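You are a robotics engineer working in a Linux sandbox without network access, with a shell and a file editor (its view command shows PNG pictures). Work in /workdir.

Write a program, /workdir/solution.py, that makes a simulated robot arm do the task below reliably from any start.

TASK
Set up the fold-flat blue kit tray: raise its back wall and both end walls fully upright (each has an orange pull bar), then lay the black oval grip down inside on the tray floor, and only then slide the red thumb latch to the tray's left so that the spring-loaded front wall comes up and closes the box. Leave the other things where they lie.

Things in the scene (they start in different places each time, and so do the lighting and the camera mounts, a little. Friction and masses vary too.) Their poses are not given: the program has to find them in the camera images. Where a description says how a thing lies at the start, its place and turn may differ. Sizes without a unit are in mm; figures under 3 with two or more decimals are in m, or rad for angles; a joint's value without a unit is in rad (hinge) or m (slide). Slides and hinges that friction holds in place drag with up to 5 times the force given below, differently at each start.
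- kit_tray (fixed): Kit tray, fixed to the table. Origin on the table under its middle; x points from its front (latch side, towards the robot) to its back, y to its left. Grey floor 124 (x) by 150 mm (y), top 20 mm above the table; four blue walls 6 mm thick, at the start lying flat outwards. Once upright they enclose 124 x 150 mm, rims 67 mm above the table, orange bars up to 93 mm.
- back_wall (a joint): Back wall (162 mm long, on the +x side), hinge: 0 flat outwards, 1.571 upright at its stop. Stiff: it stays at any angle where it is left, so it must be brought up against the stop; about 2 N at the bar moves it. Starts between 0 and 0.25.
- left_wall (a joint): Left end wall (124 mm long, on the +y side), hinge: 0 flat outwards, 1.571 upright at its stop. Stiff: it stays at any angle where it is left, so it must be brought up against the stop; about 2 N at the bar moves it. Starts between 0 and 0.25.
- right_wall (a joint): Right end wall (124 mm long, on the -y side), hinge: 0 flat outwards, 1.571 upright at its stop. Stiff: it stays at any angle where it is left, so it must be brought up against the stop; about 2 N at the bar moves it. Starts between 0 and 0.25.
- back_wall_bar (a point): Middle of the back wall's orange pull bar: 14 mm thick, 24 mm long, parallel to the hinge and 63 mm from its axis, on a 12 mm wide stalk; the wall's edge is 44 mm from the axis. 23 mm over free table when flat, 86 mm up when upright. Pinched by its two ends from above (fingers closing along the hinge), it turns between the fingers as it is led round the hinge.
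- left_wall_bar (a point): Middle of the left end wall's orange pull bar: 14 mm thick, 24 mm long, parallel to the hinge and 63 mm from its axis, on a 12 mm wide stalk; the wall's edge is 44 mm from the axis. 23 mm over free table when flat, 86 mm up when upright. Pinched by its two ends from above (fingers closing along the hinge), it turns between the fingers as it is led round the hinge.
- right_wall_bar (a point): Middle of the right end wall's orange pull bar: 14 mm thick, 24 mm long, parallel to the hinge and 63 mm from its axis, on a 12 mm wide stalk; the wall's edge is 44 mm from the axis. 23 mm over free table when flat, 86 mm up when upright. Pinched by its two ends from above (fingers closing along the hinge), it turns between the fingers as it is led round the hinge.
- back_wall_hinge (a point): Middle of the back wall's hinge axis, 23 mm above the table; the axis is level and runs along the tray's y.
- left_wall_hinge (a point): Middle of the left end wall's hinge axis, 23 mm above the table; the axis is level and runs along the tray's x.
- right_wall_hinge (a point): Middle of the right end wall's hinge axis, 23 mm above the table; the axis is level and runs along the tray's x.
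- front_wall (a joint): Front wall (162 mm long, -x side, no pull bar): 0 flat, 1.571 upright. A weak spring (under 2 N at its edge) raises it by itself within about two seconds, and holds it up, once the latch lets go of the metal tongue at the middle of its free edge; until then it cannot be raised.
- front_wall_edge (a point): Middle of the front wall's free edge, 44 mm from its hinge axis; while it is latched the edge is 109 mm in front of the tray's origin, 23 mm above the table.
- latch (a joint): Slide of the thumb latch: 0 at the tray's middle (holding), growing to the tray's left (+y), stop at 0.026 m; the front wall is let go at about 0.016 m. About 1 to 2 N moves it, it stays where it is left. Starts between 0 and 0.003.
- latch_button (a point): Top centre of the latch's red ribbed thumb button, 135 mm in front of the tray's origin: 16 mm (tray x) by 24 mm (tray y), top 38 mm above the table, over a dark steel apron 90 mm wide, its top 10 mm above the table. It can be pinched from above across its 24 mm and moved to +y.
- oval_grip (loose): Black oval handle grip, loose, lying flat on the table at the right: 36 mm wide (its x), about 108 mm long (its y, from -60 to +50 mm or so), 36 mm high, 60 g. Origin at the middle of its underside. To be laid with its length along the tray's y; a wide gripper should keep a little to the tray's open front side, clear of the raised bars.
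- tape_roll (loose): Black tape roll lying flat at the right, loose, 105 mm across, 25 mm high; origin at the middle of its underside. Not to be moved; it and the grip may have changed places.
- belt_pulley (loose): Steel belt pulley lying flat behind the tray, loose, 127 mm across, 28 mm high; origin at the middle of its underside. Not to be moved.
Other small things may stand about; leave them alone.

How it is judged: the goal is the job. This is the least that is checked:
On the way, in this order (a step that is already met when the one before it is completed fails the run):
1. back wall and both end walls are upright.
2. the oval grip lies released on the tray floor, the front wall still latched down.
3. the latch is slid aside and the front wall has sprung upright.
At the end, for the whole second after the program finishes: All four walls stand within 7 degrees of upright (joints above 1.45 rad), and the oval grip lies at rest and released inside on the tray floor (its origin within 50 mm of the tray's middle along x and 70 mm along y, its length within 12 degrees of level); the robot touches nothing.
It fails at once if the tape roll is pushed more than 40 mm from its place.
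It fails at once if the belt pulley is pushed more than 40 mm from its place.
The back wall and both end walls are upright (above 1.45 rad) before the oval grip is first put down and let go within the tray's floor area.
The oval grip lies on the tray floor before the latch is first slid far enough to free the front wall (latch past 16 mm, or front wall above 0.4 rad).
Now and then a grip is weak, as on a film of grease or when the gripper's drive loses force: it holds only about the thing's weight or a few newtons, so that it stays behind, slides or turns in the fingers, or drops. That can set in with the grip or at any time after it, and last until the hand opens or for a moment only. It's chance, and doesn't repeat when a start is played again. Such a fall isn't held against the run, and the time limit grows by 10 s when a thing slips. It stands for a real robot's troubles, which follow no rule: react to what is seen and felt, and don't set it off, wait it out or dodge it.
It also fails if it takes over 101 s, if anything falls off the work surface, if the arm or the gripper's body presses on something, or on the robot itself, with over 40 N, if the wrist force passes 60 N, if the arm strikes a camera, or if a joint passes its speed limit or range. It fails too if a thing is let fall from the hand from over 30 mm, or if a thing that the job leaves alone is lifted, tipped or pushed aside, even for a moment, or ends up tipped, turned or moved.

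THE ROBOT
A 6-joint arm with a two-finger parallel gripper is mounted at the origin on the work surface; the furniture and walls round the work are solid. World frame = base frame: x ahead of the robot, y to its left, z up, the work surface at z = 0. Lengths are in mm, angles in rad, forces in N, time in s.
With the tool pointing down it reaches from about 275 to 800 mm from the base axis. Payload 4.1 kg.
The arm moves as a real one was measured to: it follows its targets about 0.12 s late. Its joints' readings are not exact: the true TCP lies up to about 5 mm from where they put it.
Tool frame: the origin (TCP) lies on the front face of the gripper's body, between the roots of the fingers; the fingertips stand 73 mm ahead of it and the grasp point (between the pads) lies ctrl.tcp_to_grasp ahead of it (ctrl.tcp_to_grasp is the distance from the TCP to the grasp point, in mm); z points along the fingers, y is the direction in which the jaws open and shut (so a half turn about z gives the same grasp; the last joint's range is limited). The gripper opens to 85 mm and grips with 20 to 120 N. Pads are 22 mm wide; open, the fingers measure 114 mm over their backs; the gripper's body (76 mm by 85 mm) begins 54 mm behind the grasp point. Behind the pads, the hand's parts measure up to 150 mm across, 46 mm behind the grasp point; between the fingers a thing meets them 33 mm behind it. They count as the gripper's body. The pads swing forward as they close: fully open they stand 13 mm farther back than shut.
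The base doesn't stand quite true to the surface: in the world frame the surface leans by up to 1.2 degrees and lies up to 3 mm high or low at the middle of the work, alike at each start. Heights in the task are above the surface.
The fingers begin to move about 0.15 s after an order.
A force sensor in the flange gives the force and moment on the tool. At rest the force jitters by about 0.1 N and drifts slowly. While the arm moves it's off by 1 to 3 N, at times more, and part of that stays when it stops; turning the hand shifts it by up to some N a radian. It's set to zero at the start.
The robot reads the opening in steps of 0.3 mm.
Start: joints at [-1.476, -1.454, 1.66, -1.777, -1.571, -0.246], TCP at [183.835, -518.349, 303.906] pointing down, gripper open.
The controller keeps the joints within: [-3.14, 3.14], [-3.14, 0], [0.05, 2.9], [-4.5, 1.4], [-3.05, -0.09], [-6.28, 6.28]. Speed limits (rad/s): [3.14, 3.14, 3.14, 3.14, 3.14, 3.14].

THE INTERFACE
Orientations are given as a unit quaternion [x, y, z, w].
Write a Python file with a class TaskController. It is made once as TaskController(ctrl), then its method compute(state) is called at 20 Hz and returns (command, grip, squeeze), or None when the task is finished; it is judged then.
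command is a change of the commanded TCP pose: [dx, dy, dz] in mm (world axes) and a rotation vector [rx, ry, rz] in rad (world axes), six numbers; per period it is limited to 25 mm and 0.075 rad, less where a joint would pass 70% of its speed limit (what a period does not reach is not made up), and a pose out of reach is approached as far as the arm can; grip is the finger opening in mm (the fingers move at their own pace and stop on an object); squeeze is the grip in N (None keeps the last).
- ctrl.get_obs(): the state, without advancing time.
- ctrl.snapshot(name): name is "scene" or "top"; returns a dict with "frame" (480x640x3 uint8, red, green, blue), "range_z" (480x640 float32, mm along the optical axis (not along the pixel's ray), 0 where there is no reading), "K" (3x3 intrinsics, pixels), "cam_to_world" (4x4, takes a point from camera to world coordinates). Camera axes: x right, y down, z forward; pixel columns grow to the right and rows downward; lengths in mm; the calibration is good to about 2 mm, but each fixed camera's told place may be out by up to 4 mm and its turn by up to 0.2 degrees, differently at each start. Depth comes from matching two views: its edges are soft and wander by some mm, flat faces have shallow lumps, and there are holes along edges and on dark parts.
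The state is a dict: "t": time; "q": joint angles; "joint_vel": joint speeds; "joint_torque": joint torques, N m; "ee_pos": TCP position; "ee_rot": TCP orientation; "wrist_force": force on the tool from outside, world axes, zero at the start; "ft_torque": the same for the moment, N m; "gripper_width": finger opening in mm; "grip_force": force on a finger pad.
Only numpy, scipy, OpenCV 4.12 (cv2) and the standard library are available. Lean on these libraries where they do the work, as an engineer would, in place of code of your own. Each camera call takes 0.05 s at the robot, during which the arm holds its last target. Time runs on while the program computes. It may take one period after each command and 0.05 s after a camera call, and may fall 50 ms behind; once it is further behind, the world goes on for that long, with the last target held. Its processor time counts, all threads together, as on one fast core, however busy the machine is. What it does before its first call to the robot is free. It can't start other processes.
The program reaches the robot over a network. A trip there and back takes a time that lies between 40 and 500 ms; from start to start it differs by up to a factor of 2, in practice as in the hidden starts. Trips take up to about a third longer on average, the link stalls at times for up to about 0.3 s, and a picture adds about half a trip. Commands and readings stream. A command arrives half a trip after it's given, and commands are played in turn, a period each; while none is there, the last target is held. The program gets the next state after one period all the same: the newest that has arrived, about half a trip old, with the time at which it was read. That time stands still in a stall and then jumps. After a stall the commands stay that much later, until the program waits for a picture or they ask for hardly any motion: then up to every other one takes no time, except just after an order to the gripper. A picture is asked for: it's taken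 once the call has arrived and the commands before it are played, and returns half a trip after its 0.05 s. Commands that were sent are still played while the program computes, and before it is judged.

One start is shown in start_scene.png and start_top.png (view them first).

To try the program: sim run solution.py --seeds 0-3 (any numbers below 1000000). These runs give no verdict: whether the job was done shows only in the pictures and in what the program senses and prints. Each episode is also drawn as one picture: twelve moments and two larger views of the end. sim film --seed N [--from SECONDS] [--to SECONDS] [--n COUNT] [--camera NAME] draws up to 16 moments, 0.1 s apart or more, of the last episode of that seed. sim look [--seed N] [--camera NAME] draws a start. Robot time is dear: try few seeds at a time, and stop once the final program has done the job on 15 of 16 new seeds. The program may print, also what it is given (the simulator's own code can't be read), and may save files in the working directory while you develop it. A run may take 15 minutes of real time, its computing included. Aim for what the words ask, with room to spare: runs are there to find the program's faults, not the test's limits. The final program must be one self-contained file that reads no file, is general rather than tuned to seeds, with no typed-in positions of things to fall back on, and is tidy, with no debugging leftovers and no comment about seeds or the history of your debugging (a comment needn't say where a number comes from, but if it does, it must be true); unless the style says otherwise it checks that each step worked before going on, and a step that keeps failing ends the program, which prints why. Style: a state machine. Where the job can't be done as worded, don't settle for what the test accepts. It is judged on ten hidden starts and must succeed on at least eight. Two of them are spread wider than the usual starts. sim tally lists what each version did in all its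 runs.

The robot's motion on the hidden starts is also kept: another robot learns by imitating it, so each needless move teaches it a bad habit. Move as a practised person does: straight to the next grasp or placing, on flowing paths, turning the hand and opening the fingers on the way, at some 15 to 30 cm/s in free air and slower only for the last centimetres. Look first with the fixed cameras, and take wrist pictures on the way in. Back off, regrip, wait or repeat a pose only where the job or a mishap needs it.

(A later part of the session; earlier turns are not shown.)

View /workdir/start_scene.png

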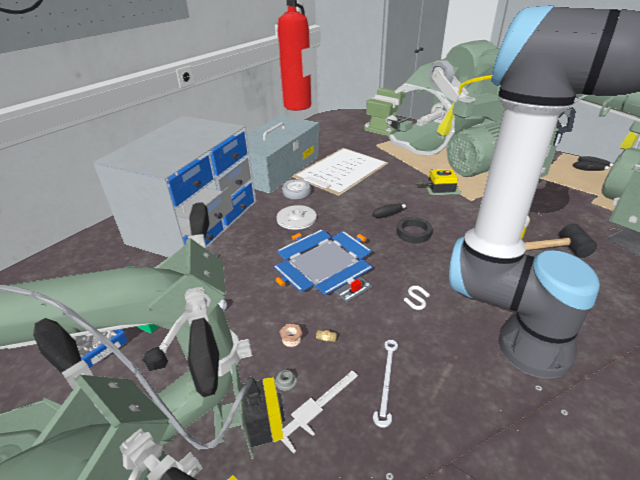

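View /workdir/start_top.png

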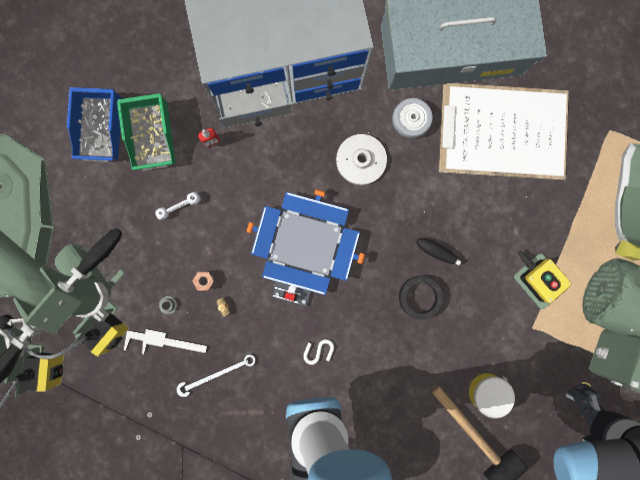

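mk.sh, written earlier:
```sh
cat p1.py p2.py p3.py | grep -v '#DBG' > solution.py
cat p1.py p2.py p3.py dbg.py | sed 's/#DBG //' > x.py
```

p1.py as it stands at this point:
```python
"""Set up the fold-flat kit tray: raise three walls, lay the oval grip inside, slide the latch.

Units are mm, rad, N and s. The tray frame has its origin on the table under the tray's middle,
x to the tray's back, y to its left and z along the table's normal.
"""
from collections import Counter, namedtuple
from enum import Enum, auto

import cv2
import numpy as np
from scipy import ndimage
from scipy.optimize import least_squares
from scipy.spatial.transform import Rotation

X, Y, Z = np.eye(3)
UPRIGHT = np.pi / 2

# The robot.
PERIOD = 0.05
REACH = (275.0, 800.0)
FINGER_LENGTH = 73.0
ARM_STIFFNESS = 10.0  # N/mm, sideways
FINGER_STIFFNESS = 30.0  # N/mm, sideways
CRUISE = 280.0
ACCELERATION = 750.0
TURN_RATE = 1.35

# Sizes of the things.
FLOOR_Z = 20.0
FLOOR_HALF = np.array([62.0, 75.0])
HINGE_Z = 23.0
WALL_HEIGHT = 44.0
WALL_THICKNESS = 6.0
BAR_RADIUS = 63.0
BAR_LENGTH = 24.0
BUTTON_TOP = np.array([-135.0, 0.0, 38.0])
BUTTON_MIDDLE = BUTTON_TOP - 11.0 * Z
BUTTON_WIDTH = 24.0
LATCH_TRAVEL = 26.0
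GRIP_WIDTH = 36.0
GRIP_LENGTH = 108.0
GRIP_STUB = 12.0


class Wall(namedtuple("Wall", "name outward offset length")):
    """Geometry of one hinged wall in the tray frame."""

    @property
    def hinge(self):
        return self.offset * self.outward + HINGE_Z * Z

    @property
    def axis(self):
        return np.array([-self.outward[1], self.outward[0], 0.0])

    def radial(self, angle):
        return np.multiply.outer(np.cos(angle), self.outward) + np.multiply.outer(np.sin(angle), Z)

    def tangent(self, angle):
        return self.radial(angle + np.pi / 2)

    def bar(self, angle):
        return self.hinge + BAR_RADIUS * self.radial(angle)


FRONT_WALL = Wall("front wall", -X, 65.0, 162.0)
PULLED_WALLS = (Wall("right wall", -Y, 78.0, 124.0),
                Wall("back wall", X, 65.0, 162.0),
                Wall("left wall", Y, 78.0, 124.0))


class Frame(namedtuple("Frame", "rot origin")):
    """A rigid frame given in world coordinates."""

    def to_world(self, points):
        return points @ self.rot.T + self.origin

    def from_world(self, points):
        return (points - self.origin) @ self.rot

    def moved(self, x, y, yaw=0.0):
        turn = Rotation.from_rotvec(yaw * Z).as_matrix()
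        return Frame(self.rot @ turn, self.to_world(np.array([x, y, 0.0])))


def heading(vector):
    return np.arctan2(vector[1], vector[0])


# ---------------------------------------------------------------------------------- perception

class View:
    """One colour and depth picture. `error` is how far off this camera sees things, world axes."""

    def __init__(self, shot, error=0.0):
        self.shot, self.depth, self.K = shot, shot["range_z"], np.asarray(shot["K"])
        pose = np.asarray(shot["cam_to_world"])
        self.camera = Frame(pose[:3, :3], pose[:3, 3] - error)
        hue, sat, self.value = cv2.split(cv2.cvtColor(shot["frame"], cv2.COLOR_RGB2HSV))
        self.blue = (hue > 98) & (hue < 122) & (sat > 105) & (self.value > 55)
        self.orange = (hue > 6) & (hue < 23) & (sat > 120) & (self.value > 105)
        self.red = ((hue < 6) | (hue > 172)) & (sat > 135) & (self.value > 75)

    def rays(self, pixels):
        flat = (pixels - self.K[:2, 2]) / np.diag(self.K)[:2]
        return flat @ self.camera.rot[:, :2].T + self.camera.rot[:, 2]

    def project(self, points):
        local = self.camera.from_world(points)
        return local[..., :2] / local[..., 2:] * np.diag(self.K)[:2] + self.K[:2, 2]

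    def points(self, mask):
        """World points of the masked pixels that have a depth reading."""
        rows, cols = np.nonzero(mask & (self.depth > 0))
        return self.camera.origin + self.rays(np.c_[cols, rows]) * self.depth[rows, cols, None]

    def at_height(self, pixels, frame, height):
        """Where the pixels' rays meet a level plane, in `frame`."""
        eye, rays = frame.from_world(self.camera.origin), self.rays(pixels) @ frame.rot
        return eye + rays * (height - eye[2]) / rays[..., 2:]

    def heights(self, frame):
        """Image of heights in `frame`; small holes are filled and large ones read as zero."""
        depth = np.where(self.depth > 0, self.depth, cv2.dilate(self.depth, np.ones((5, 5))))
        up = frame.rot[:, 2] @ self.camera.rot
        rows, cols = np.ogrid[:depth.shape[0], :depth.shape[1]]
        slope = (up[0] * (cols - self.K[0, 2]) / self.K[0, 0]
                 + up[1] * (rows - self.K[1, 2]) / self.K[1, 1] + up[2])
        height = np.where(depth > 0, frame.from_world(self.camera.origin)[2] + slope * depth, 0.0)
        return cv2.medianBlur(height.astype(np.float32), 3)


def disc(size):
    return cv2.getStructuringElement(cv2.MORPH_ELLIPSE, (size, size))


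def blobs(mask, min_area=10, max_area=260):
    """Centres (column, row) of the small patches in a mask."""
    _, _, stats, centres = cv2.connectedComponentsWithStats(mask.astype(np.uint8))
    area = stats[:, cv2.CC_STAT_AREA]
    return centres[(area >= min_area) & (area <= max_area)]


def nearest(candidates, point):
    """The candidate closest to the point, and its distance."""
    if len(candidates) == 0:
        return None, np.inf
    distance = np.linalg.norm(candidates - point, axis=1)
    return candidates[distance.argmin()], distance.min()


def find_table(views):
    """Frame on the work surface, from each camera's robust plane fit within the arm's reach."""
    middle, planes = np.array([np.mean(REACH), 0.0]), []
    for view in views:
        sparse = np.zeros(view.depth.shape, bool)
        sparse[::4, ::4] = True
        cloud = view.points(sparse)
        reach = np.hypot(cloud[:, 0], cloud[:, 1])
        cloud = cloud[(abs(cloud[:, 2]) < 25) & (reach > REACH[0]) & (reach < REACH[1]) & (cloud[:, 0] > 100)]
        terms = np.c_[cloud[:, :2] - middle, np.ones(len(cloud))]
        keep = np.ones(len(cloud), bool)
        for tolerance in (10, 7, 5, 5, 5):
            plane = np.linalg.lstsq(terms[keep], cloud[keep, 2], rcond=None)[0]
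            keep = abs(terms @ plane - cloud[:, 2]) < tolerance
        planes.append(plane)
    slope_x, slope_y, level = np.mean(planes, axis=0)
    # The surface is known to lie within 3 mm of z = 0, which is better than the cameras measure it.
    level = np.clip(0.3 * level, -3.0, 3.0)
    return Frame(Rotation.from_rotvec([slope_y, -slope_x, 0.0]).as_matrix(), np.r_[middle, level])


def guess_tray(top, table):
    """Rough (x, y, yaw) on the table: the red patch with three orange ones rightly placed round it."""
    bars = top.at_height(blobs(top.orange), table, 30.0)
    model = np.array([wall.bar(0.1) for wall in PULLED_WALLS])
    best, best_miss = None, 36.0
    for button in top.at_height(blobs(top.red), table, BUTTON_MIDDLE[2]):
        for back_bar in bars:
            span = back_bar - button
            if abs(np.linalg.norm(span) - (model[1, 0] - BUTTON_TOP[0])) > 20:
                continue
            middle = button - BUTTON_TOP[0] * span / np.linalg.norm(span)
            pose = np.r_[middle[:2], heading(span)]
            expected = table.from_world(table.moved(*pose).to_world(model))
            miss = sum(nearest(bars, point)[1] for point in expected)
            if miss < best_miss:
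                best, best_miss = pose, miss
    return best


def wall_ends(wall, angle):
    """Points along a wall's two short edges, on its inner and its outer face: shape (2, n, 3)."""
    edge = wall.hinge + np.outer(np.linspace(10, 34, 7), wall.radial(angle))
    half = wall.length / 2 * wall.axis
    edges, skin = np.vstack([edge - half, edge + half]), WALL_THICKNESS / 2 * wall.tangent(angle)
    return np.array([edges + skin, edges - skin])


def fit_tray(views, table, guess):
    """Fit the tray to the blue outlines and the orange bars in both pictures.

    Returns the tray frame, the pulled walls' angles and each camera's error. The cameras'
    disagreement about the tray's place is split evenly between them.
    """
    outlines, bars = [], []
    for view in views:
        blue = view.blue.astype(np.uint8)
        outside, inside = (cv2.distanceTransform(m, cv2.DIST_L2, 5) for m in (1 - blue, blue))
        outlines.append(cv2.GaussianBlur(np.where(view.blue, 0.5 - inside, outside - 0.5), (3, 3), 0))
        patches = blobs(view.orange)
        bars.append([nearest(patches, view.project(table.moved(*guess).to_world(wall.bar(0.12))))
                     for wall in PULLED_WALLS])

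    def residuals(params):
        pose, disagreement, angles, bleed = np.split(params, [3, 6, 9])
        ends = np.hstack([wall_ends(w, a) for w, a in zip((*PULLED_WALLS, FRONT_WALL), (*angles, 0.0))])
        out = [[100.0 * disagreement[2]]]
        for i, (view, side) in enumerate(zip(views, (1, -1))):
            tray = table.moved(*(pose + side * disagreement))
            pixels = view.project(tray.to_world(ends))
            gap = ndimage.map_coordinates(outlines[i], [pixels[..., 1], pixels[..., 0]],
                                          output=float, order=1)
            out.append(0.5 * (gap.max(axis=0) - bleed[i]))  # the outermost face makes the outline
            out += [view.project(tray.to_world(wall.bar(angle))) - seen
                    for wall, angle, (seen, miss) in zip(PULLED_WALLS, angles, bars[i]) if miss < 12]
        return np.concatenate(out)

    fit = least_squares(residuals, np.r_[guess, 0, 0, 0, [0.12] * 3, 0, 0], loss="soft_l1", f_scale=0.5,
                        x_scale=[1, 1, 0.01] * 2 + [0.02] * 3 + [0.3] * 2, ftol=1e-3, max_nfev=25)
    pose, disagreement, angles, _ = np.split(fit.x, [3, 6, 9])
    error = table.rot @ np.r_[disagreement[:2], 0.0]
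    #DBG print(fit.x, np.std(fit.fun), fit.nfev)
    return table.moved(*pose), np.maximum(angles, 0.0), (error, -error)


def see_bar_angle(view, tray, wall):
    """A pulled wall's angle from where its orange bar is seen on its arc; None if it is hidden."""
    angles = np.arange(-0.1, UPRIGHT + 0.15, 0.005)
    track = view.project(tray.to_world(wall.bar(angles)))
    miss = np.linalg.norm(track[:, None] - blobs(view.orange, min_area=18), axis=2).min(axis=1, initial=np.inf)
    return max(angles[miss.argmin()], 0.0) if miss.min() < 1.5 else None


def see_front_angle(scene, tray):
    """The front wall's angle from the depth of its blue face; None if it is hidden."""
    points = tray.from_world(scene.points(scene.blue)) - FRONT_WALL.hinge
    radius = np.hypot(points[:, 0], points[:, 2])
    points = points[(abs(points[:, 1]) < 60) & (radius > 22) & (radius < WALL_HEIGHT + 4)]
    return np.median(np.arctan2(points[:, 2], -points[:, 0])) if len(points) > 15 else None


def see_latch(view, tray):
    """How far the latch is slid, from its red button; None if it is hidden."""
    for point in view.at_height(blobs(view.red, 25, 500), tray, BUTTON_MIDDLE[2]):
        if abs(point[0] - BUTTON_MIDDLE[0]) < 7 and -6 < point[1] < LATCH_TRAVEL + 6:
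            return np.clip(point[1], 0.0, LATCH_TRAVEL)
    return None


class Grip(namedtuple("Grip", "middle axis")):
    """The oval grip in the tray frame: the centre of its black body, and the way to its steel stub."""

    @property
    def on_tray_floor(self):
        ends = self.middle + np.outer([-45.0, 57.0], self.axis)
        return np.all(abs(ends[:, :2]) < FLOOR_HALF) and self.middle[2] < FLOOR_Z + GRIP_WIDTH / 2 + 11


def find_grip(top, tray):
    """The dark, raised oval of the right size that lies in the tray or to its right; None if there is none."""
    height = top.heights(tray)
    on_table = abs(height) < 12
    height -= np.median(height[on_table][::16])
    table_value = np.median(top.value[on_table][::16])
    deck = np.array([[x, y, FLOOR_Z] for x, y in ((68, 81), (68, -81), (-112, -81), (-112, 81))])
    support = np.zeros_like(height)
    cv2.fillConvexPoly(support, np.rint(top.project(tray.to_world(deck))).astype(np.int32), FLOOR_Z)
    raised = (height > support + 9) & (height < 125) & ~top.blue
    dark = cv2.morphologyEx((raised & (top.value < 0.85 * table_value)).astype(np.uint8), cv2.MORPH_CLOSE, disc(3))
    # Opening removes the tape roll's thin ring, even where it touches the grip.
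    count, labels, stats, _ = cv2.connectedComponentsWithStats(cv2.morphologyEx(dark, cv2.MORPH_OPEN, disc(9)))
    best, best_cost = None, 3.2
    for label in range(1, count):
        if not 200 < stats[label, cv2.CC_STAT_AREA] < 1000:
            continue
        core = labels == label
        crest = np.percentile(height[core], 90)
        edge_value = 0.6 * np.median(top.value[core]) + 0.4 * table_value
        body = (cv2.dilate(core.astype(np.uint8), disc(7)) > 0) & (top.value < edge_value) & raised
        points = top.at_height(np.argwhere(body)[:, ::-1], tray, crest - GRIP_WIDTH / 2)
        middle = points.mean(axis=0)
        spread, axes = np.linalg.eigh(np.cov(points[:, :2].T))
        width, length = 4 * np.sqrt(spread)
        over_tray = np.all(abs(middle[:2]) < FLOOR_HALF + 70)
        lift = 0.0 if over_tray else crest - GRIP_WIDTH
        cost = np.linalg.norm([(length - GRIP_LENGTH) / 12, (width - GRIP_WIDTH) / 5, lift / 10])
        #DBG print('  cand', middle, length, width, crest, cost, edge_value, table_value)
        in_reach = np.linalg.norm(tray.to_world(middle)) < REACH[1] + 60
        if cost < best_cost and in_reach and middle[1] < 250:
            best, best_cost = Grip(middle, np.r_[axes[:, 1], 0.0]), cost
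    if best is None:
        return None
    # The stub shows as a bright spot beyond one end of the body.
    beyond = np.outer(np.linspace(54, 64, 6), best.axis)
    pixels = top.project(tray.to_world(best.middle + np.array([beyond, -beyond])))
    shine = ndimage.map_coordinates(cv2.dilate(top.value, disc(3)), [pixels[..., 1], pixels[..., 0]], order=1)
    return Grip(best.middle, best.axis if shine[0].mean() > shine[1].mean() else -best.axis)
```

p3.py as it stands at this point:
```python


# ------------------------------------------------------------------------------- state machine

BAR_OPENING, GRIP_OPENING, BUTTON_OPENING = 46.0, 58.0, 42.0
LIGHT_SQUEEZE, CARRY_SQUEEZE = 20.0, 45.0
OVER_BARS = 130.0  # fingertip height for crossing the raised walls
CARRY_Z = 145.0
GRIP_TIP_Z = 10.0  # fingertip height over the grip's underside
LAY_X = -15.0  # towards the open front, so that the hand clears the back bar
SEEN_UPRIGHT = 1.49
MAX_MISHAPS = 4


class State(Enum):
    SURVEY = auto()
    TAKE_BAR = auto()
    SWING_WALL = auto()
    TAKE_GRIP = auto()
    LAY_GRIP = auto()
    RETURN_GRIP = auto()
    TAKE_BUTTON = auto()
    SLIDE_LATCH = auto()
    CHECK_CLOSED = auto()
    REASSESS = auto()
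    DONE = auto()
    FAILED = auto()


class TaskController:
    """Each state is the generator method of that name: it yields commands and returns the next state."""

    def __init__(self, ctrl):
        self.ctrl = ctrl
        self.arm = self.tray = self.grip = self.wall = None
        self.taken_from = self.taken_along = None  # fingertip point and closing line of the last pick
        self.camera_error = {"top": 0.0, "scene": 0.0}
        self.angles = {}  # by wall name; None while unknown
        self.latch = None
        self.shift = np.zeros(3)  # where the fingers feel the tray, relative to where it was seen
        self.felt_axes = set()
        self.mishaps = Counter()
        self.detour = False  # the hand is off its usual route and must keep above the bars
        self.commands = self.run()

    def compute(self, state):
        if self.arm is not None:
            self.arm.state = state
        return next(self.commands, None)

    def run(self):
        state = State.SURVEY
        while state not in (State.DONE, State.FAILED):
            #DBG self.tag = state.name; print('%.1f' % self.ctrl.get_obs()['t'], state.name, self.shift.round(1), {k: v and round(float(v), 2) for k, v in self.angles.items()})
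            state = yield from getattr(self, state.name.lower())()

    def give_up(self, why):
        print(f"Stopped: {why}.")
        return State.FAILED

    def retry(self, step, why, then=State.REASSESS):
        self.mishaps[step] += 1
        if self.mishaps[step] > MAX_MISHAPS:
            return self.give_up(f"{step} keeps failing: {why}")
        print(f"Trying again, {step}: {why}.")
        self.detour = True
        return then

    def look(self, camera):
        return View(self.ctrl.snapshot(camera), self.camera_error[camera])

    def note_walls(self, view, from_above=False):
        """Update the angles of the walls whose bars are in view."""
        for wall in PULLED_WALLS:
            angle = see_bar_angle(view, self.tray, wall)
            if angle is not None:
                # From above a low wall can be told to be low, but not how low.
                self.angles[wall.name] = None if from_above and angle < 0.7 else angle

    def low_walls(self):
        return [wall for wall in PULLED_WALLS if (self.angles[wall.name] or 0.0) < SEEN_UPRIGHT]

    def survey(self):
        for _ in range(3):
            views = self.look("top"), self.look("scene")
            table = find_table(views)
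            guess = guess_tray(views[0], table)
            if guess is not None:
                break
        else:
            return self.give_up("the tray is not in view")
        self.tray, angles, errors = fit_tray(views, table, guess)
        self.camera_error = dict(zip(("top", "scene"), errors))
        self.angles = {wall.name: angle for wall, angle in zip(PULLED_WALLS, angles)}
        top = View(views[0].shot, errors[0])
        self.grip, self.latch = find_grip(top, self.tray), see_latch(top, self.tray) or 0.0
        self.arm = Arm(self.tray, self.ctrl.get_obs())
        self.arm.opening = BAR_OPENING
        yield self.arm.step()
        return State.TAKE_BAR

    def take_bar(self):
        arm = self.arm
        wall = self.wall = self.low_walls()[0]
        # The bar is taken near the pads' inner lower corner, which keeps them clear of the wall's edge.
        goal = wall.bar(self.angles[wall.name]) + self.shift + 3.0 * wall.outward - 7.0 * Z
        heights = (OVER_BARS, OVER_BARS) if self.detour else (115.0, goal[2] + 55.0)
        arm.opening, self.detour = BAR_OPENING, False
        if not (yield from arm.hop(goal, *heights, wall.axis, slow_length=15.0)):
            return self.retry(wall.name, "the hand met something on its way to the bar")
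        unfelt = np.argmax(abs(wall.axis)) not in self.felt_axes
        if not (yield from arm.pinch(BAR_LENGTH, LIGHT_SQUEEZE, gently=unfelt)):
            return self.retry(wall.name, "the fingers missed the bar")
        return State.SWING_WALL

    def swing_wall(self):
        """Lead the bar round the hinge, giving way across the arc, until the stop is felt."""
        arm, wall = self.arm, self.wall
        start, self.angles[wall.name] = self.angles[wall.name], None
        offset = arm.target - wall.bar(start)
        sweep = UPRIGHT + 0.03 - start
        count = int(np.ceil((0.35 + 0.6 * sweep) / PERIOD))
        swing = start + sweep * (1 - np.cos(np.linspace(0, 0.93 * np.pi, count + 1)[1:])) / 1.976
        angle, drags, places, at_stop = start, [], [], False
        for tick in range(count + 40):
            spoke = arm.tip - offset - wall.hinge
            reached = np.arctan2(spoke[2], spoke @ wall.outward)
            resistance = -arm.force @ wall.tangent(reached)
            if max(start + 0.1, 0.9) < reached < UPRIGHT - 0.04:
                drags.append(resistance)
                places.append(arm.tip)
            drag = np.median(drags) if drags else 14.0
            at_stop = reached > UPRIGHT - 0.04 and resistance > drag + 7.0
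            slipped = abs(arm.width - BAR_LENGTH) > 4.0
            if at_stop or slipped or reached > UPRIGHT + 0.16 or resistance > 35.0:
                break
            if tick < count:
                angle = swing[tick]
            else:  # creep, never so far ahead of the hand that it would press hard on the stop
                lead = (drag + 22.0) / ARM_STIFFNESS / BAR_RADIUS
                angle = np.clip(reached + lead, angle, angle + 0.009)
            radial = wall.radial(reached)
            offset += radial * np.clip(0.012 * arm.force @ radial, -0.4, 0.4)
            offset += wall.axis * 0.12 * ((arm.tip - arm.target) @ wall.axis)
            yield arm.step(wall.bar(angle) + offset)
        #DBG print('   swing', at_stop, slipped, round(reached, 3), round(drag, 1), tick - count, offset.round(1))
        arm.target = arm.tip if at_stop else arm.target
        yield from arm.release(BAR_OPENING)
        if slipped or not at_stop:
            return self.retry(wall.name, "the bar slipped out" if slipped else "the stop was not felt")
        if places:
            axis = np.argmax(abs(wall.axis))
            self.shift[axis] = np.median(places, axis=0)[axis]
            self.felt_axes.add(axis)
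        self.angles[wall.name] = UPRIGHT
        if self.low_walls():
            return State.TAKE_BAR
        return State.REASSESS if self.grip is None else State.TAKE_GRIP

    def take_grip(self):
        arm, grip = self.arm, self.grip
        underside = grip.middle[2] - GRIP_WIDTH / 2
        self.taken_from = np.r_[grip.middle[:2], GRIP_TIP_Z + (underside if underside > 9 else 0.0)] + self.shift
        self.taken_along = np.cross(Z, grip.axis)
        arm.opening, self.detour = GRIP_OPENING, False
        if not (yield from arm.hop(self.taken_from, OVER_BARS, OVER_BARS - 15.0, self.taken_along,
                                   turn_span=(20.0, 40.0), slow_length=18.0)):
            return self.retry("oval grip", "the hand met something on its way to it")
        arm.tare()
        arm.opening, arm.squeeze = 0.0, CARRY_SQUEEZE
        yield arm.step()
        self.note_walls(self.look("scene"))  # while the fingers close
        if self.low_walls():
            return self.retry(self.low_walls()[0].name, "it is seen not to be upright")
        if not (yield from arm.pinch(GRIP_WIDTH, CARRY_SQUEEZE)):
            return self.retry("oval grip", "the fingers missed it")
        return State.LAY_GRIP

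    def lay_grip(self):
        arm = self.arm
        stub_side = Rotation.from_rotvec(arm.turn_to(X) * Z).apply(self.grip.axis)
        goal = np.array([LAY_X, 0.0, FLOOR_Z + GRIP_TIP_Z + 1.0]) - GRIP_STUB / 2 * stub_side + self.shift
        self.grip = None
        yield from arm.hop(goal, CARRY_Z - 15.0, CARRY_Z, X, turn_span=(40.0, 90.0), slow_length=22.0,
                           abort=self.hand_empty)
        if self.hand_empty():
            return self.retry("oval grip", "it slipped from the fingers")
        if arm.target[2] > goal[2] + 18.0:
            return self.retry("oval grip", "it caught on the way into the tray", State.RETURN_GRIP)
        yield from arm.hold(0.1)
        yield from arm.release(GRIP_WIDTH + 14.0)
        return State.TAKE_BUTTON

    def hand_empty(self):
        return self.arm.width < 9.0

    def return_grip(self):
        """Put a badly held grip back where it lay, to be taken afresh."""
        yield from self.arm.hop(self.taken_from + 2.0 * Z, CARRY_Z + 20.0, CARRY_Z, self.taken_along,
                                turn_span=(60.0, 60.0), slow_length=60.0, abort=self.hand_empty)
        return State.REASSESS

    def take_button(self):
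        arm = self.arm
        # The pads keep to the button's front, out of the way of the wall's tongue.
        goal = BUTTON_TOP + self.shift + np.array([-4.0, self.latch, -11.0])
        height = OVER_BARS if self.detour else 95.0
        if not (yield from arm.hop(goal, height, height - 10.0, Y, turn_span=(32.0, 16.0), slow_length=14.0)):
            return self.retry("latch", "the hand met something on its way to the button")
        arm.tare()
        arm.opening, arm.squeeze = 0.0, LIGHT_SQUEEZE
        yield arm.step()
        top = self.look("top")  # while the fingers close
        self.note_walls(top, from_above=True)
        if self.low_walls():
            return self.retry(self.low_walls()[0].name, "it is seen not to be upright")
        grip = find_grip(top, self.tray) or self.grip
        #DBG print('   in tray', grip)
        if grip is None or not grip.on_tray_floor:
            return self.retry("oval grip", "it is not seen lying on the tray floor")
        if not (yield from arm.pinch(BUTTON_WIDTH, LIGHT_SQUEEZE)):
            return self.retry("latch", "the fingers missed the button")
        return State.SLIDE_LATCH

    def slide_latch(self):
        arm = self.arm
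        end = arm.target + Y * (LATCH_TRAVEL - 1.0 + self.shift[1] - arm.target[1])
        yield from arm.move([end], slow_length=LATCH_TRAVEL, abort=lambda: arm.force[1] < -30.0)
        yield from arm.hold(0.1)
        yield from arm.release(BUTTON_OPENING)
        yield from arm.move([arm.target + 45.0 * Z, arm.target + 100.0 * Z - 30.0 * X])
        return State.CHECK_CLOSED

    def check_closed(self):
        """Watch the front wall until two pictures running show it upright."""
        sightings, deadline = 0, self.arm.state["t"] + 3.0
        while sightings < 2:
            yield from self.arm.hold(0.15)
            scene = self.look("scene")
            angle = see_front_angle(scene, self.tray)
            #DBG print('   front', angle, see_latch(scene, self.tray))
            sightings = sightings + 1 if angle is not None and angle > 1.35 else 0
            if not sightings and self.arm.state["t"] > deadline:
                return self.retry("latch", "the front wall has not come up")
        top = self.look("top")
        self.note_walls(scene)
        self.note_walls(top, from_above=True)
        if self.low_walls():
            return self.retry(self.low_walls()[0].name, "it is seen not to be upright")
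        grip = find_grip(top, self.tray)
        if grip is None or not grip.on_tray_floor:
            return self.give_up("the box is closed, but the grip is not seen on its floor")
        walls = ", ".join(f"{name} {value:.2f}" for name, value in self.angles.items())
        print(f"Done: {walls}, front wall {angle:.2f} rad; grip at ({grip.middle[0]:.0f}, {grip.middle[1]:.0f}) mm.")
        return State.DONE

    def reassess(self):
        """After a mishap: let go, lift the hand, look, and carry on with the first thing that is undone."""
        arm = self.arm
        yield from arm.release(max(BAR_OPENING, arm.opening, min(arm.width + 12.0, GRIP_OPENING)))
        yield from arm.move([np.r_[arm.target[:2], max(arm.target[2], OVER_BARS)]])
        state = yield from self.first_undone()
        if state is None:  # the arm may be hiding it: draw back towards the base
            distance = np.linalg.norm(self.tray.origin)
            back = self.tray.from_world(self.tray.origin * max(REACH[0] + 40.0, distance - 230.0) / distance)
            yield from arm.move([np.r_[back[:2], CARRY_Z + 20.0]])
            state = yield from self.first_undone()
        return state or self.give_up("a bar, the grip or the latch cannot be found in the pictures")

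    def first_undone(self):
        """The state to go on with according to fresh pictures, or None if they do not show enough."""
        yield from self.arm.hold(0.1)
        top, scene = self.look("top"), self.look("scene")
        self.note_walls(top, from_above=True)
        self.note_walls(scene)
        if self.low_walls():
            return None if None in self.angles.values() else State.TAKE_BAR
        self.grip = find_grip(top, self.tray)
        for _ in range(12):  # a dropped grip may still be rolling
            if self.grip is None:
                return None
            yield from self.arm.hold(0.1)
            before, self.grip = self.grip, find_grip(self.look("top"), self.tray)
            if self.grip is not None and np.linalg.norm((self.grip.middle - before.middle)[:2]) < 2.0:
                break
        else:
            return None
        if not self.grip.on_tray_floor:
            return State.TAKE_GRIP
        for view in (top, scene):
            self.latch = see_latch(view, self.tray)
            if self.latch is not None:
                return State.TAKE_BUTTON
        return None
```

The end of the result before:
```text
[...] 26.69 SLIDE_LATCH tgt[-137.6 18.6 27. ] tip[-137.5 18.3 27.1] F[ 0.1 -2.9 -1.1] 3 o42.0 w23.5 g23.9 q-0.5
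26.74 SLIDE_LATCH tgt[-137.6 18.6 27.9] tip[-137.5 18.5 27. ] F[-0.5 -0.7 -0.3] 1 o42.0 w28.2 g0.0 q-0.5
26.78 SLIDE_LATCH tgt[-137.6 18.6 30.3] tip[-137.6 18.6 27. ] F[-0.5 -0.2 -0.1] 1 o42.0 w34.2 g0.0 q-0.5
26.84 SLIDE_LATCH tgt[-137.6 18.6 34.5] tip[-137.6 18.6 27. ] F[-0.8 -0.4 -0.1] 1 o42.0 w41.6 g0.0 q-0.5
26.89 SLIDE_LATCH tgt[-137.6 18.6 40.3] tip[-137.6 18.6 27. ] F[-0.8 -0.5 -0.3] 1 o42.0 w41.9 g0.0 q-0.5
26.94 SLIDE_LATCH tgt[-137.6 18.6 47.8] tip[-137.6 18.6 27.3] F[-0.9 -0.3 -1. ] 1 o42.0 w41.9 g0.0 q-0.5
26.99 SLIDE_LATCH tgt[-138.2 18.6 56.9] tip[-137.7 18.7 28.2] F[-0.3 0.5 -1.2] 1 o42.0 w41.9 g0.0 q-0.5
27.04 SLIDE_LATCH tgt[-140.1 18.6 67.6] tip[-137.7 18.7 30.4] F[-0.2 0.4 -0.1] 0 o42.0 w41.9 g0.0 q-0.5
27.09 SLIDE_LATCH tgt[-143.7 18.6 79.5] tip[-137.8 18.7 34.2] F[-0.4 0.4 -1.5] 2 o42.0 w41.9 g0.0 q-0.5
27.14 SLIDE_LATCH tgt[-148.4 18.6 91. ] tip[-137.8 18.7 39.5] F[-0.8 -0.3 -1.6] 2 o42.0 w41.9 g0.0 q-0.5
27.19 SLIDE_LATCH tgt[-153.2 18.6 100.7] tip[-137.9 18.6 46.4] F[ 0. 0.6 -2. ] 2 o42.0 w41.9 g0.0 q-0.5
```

```bash
cd /workdir; python3 - <<'E'
s=open('p1.py').read()
a=s.index('def see_front_angle');b=s.index('def see_latch')
s=s[:a]+'''def see_front_angle(top, tray):
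    """The front wall's angle from how far its blue reaches out, seen from above; None if it is hidden."""
    pixels = np.argwhere(top.blue)[:, ::-1]
    points = top.at_height(pixels, tray, HINGE_Z + WALL_HEIGHT / 2) - FRONT_WALL.hinge
    out = -points[(abs(points[:, 1]) < 60) & (points[:, 0] < 12) & (points[:, 0] > -WALL_HEIGHT - 8), 0]
    if len(out) < 15:
        return None
    return np.arccos(np.clip(out.mean() / (WALL_HEIGHT / 2), -1.0, 1.0))


'''+s[b:]
s=s.replace("None, 3.2","None, 2.0").replace("        #DBG print('  cand', middle, length, width, crest, cost, edge_value, table_value)","        #DBG cost < 3 and middle[1] < 250 and print('  cand', middle, np.array([length, width, crest, cost]))")
open('p1.py','w').write(s)
E
cat > t3.py <<'E'
import pickle,glob
exec(open('p1.py').read())
row=[]
for f in sorted(glob.glob('data/r_*.pkl')):
    sh,tr,er=pickle.load(open(f,'rb'));tr=Frame(*tr);o=[]
    for tag,cam,s in sh:
        if cam=='top': v=View(s,er[cam]);o.append(see_front_angle(v,tr))
    print(f,o)
    a,b=np.meshgrid(np.arange(100,-100,-.5),np.arange(100,-160,-.5))
    px=v.project(tr.to_world(np.dstack([b,a,a*0+67]))).astype('f4');im=cv2.remap(s['frame'],px[...,0],px[...,1],0);m=cv2.remap(v.blue.astype('u1')*255,px[...,0],px[...,1],0)
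    im[330,::8]=255;row.append(np.vstack([im,np.dstack([m]*3)]))
cv2.imwrite('a.png',np.hstack(row[:5])[...,::-1])
E
python3 t3.py
```

View /workdir/a.png

```text
data/r_546_148.pkl [np.float64(0.4187781503241843), np.float64(0.41316981888011606), np.float64(1.5168735946764929)]
data/r_574_142.pkl [np.float64(0.4042420326006457), np.float64(0.43540598664567454), np.float64(1.56860768198883)]
data/r_586_4.pkl [np.float64(0.3108446704957494), np.float64(0.4197075207507776), np.float64(1.5619654973221397)]
data/r_589_61.pkl [np.float64(0.38810093836398657), np.float64(0.4654933393679855), np.float64(1.571412203036433)]
```

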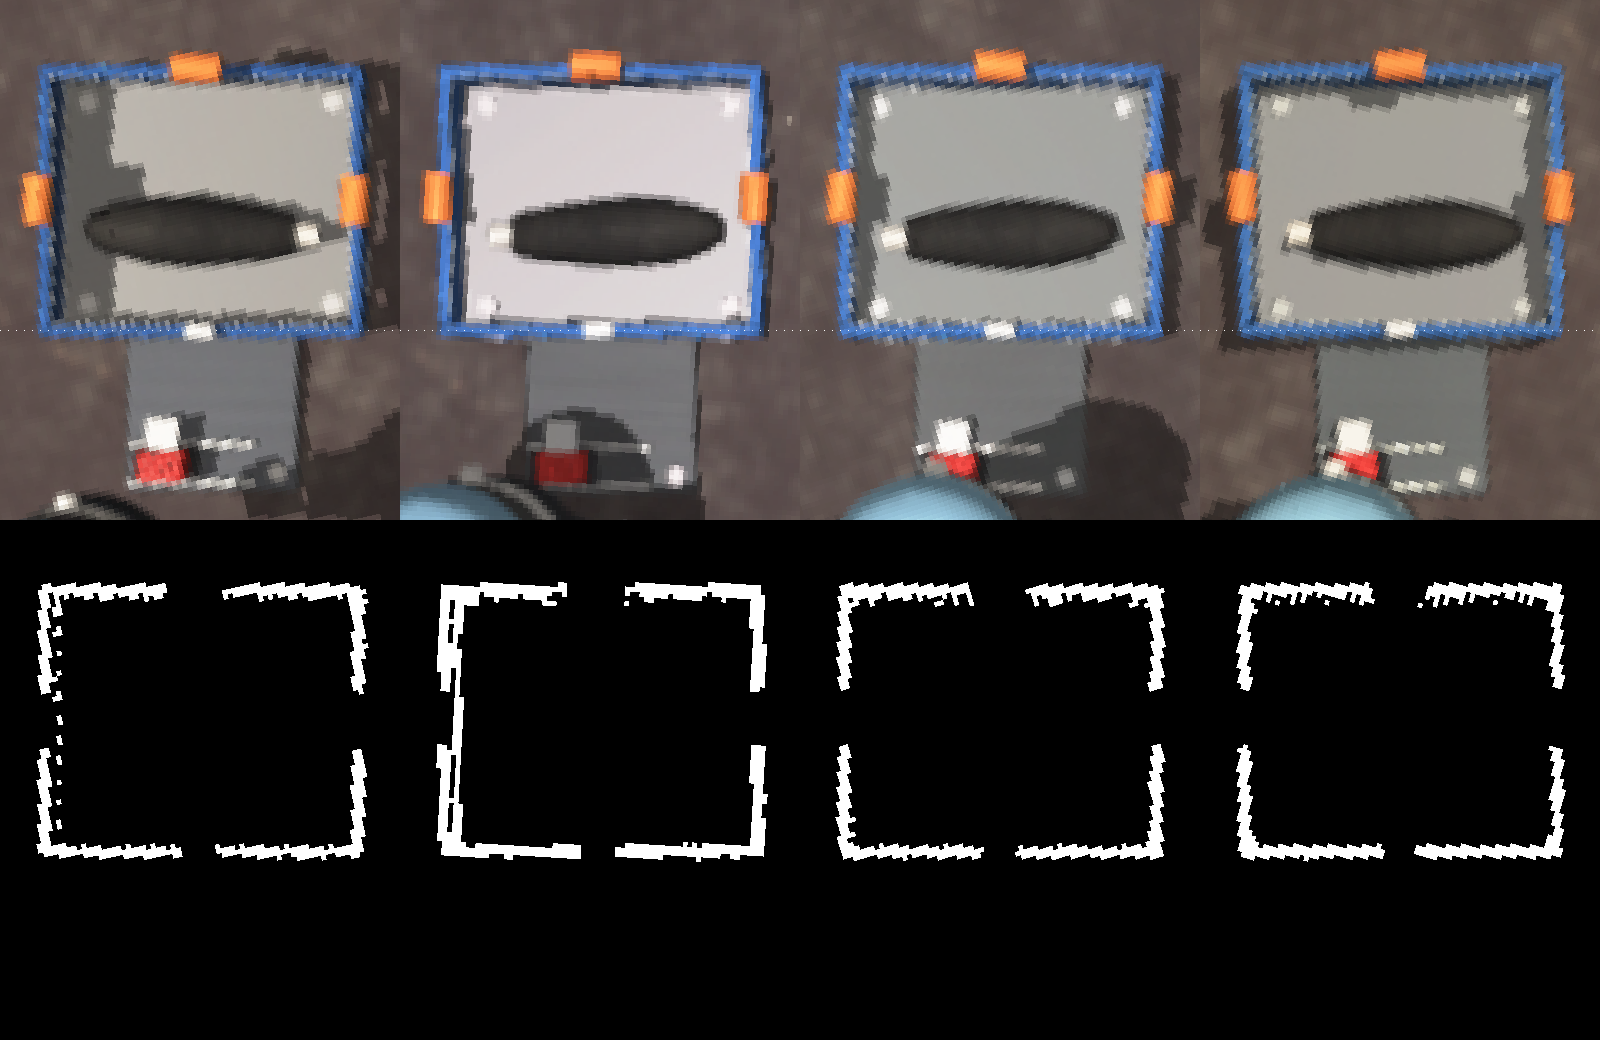

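```bash
cd /workdir; python3 - <<'E'
s=open('p1.py').read()
s=s.replace('''    pixels = np.argwhere(top.blue)[:, ::-1]
    points = top.at_height(pixels, tray, HINGE_Z + WALL_HEIGHT / 2) - FRONT_WALL.hinge''','''    radius = 0.75 * WALL_HEIGHT  # a standing wall shows its rim and a little of a face
    points = top.at_height(np.argwhere(top.blue)[:, ::-1], tray, HINGE_Z + radius) - FRONT_WALL.hinge''').replace("out.mean() / (WALL_HEIGHT / 2)","out.mean() / radius").replace('''"""The front wall's angle from how far its blue reaches out, seen from above; None if it is hidden."""''','''"""The front wall's angle from how far out its blue lies (exact only near upright); None if hidden."""''')
s=s.replace("    #DBG print(fit.x, np.std(fit.fun), fit.nfev)\n","    #DBG print(fit.x[:9], np.std(fit.fun).round(2))\n")
open('p1.py','w').write(s)
s=open('p3.py').read()
a=s.index('    def check_closed');b=s.index('        if self.low_walls():',a)
s=s[:a]+'''    def check_closed(self):
        """Watch the front wall come up, then look the whole box over."""
        deadline = self.arm.state["t"] + 3.0
        while True:
            yield from self.arm.hold(0.15)
            top = self.look("top")
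            angle = see_front_angle(top, self.tray)
            #DBG print('   front', angle)
            if angle is not None and angle > SEEN_UPRIGHT:
                break
            if self.arm.state["t"] > deadline:
                return self.retry("latch", "the front wall has not come up")
        self.note_walls(top, from_above=True)
'''+s[b:]
s=s.replace("SEEN_UPRIGHT = 1.49","SEEN_UPRIGHT = 1.48").replace("100.0 * Z - 30.0 * X","85.0 * Z - 25.0 * X")
s=s.replace("UPRIGHT + 0.03 - start","UPRIGHT + 0.06 - start  # the fingers flex by some 4 mm before the stop is felt")
s=s.replace('''        swing = start + sweep * (1 - np.cos(np.linspace(0, 0.93 * np.pi, count + 1)[1:])) / 1.976
''','''        ease = 1 - np.cos(np.linspace(0, 0.96 * np.pi, count + 1)[1:])
        swing = start + sweep * ease / ease[-1]
''')
s=s.replace("State.REASSESS if self.grip is None else","State.REASSESS if self.grip is None or self.grip.on_tray_floor else")
s=s.replace("self.tag = state.name; print('%.1f' % self.ctrl.get_obs()['t'], state.name, self.shift.round(1),","self.tag = state.name; (self.mishaps or state.name == 'LAY_GRIP') and print('%.1f' % self.ctrl.get_obs()['t'], state.name, self.shift.round(1),")
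open('p3.py','w').write(s)
E
python3 t3.py; sh mk.sh; sim run x.py --seeds 4-11 | grep -v drawn
```

```text
data/r_546_148.pkl [np.float64(0.9324303560054261), np.float64(0.9305708769749129), np.float64(1.542320070770834)]
data/r_574_142.pkl [np.float64(0.9107262283401368), np.float64(0.9211977443040865), np.float64(1.5645081472274425)]
data/r_586_4.pkl [np.float64(0.8791655519139512), np.float64(0.9118094582224454), np.float64(1.5559345158505513)]
data/r_589_61.pkl [np.float64(0.9012221701007019), np.float64(0.9277175063812719), np.float64(1.561801953082346)]
seed 4: ran (28.39 s)
  peaks (forces smoothed over 0.04 s; joint_speed as a share of its limit): {'wrist_N': 23.81, 'joint_speed': 0.43}
  printed:
    [ 9.35 35.03 -0.25 -2.26  0.81 -0.    0.25  0.15  0.11] 0.08
      cand [ 168.6  -342.99   15.16] [111.3   36.84  33.16   0.43]
       swing True False 1.653 8.8 20 [ 3.6 -3.7 -5.4]
       swing True False 1.631 5.7 11 [ 7.3 -1.3 -5.7]
       swing True False 1.604 6.6 6 [ 3.9  1.3 -7.1]
    19.6 LAY_GRIP [ 3.9 -1.3  0. ] {'right wall': 1.58, 'back wall': 1.56, 'left wall': 1.57}
      cand [-14.49  -7.61  35.05] [112.67  32.09  53.05   0.87]
       in tray Grip(middle=array([-14.49,  -7.61,  35.05]), axis=array([0.01, 1.  , 0.  ]))
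       front 1.5562020246439525
      cand [-14.44  -7.12  35.41] [113.15  31.77  53.41   0.95]
    Done: right wall 1.58, back wall 1.57, left wall 1.57, front wall 1.56 rad; grip at (-14, -7) mm.
    data/r_546_35
seed 5: ran (28.48 s)
  peaks (forces smoothed over 0.04 s; joint_speed as a share of its limit): {'wrist_N': 27.36, 'joint_speed': 0.48}
  printed:
    [ 41.98 101.8   -0.13  -3.13   0.52  -0.     0.24   0.23   0.05] 0.12
      cand [-103.85 -472.4    15.15] [116.13  37.81  33.15   0.82]
       swing True False 1.651 9.8 15 [-0.9 -3.4 -5.4]
       swing True False 1.644 10.2 13 [ 2.4 -1.4 -6.1]
       swing True False 1.623 9.7 10 [-0.7  1.7 -6.5]
    19.6 LAY_GRIP [-0.7 -1.4  0. ] {'right wall': 1.57, 'back wall': 1.57, 'left wall': 1.57}
      cand [-14.73   6.75  35.81] [110.33  32.68  53.81   0.69]
       in tray Grip(middle=array([-14.73,   6.75,  35.81]), axis=array([ 0.03, -1.  , -0.  ]))
       front 1.533186284107255
      cand [-14.93   6.38  34.74] [109.54  33.41  52.74   0.53]
    Done: right wall 1.57, back wall 1.57, left wall 1.57, front wall 1.53 rad; grip at (-15, 6) mm.
    data/r_579_101
seed 6: ran (26.65 s)
  peaks (forces smoothed over 0.04 s; joint_speed as a share of its limit): {'wrist_N': 27.15, 'joint_speed': 0.48}
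  printed:
    [ 19.27 -66.31  -0.07  -2.28   0.11   0.     0.23   0.13   0.  ] 0.12
      cand [ -91.29 -203.72   15.79] [116.83  37.7   33.79   0.84]
       swing True False 1.651 10.7 16 [-2.5 -3.4 -5.3]
       swing True False 1.614 6.8 7 [ 0.7 -0.5 -6.9]
       swing True False 1.617 10.4 9 [-1.8  2.1 -6.6]
    18.3 LAY_GRIP [-1.8 -0.5  0. ] {'right wall': 1.57, 'back wall': 1.57, 'left wall': 1.56}
      cand [-15.08   6.42  37.45] [111.02  32.37  55.45   0.77]
       in tray Grip(middle=array([-15.08,   6.42,  37.45]), axis=array([ 0.01, -1.  , -0.  ]))
       front 1.5465876975021833
      cand [-15.     6.71  36.49] [112.71  32.14  54.49   0.87]
    Done: right wall 1.57, back wall 1.56, left wall 1.57, front wall 1.55 rad; grip at (-15, 7) mm.
    data/r_556_-66
seed 7: ran (28.75 s)
  peaks (forces smoothed over 0.04 s; joint_speed as a share of its limit): {'wrist_N': 24.81, 'joint_speed': 0.51}
  printed:
    [-23.84 202.3   -0.16   2.55  -0.99  -0.     0.22   0.13   0.12] 0.1
      cand [  68.17 -393.17   15.15] [114.97  35.99  33.15   0.65]
       swing True False 1.622 7.5 9 [ 3.2 -3.2 -6.3]
       swing True False 1.63 8.1 11 [ 6.7 -2.3 -6.2]
       swing True False 1.616 6.3 12 [ 4.1  0.9 -6.4]
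    19.9 LAY_GRIP [ 4.1 -2.4  0. ] {'right wall': 1.59, 'back wall': 1.59, 'left wall': 1.58}
      cand [-13.9    9.63  37.41] [107.28  33.26  55.41   0.55]
       in tray Grip(middle=array([-13.9 ,   9.63,  37.41]), axis=array([ 0.04, -1.  , -0.  ]))
       front 1.5547342839402911
      cand [-14.18   8.73  36.84] [108.84  33.64  54.84   0.48]
    Done: right wall 1.57, back wall 1.57, left wall 1.57, front wall 1.55 rad; grip at (-14, 9) mm.
    data/r_513_202
seed 8: ran (30.96 s, 0.07 s of it while the program computed)
  peaks (forces smoothed over 0.04 s; joint_speed as a share of its limit): {'wrist_N': 24.87, 'joint_speed': 0.48}
  printed:
    [ 18.09 170.63   0.17  -2.55  -0.1   -0.     0.11   0.07   0.09] 0.1
      cand [-229.62 -519.6    11.75] [110.64  36.49  29.75   0.67]
       swing True False 1.633 6.8 16 [-0.3 -3.6 -5.9]
       swing True False 1.634 6.7 13 [ 3.3 -0.9 -5.8]
       swing True False 1.632 10.8 15 [ 0.   2.1 -6. ]
    21.6 LAY_GRIP [ 0.  -0.9  0. ] {'right wall': 1.56, 'back wall': 1.56, 'left wall': 1.58}
      cand [-15.5   -8.95  36.15] [111.55  32.61  54.15   0.74]
       in tray Grip(middle=array([-15.5 ,  -8.95,  36.15]), axis=array([0.03, 1.  , 0.  ]))
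       front 1.5534069332159106
      cand [-15.61  -8.2   35.97] [111.02  33.01  53.97   0.65]
    Done: right wall 1.57, back wall 1.57, left wall 1.57, front wall 1.55 rad; grip at (-16, -8) mm.
    data/r_555_170
seed 9: ran (29.07 s)
  peaks (forces smoothed over 0.04 s; joint_speed as a share of its limit): {'wrist_N': 28.61, 'joint_speed': 0.48}
  printed:
    [50.43 79.09  0.16  3.92 -0.93  0.    0.12  0.22  0.16] 0.12
      cand [-272.56 -395.62   13.3 ] [107.33  37.56  31.3    0.57]
       swing True False 1.626 9.8 13 [-0.7 -3.  -6.6]
       swing True False 1.632 9.8 12 [ 2.5 -4.  -6.6]
       swing True False 1.623 11.2 11 [-0.4 -0.9 -6.2]
    19.9 LAY_GRIP [-0.4 -4.   0. ] {'right wall': 1.59, 'back wall': 1.57, 'left wall': 1.56}
      cand [-15.53   9.01  34.5 ] [110.65  33.44  52.5    0.56]
       in tray Grip(middle=array([-15.53,   9.01,  34.5 ]), axis=array([-0.01, -1.  , -0.  ]))
       front 1.558309083874784
      cand [-15.41   9.63  35.01] [109.73  33.15  53.01   0.59]
    Done: right wall 1.57, back wall 1.57, left wall 1.56, front wall 1.56 rad; grip at (-15, 10) mm.
    data/r_587_79
seed 10: ran (28.82 s)
  peaks (forces smoothed over 0.04 s; joint_speed as a share of its limit): {'wrist_N': 27.7, 'joint_speed': 0.43}
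  printed:
    [32.14 84.02 -0.21 -0.05  0.61  0.    0.16  0.1   0.08] 0.11
      cand [  87.8  -406.04   17.64] [110.21  38.98  35.64   0.63]
       swing True False 1.633 6.6 12 [ 1.1 -3.3 -6. ]
       swing True False 1.662 11.0 17 [ 4.8 -2.8 -5.4]
       swing True False 1.649 11.7 14 [ 1.6  0.7 -5.5]
    20.0 LAY_GRIP [ 1.5 -2.8  0. ] {'right wall': 1.56, 'back wall': 1.57, 'left wall': 1.58}
      cand [-14.3    5.8   36.64] [108.08  31.45  54.64   0.91]
       in tray Grip(middle=array([-14.3 ,   5.8 ,  36.64]), axis=array([-0.03, -1.  , -0.  ]))
       front 1.513635044140944
      cand [-14.84   7.09  38.47] [111.55  32.15  56.47   0.83]
    Done: right wall 1.57, back wall 1.57, left wall 1.57, front wall 1.51 rad; grip at (-15, 7) mm.
    data/r_569_84
seed 11: ran (29.42 s)
  peaks (forces smoothed over 0.04 s; joint_speed as a share of its limit): {'wrist_N': 33.25, 'joint_speed': 0.44}
  printed:
    [ 27.14 108.25  -0.28  -0.99  -0.59  -0.     0.21   0.17   0.06] 0.1
      cand [  65.6  -373.18   18.26] [117.99  35.75  36.26   0.83]
       swing True False 1.67 11.3 19 [ 6.  -3.9 -4.7]
       swing True False 1.629 6.3 12 [ 9.5  0.2 -6.1]
       swing True False 1.645 11.5 17 [ 6.5  3.6 -5.8]
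    20.4 LAY_GRIP [6.5 0.2 0. ] {'right wall': 1.58, 'back wall': 1.56, 'left wall': 1.58}
      cand [-14.75   4.32  33.61] [110.91  33.48  51.61   0.56]
       in tray Grip(middle=array([-14.75,   4.32,  33.61]), axis=array([-0.01, -1.  , -0.  ]))
       front 1.5571595704314507
      cand [-15.21   5.62  34.87] [113.6   34.13  52.87   0.6 ]
    Done: right wall 1.58, back wall 1.57, left wall 1.56, front wall 1.56 rad; grip at (-15, 6) mm.
    data/r_564_108
8 run
```

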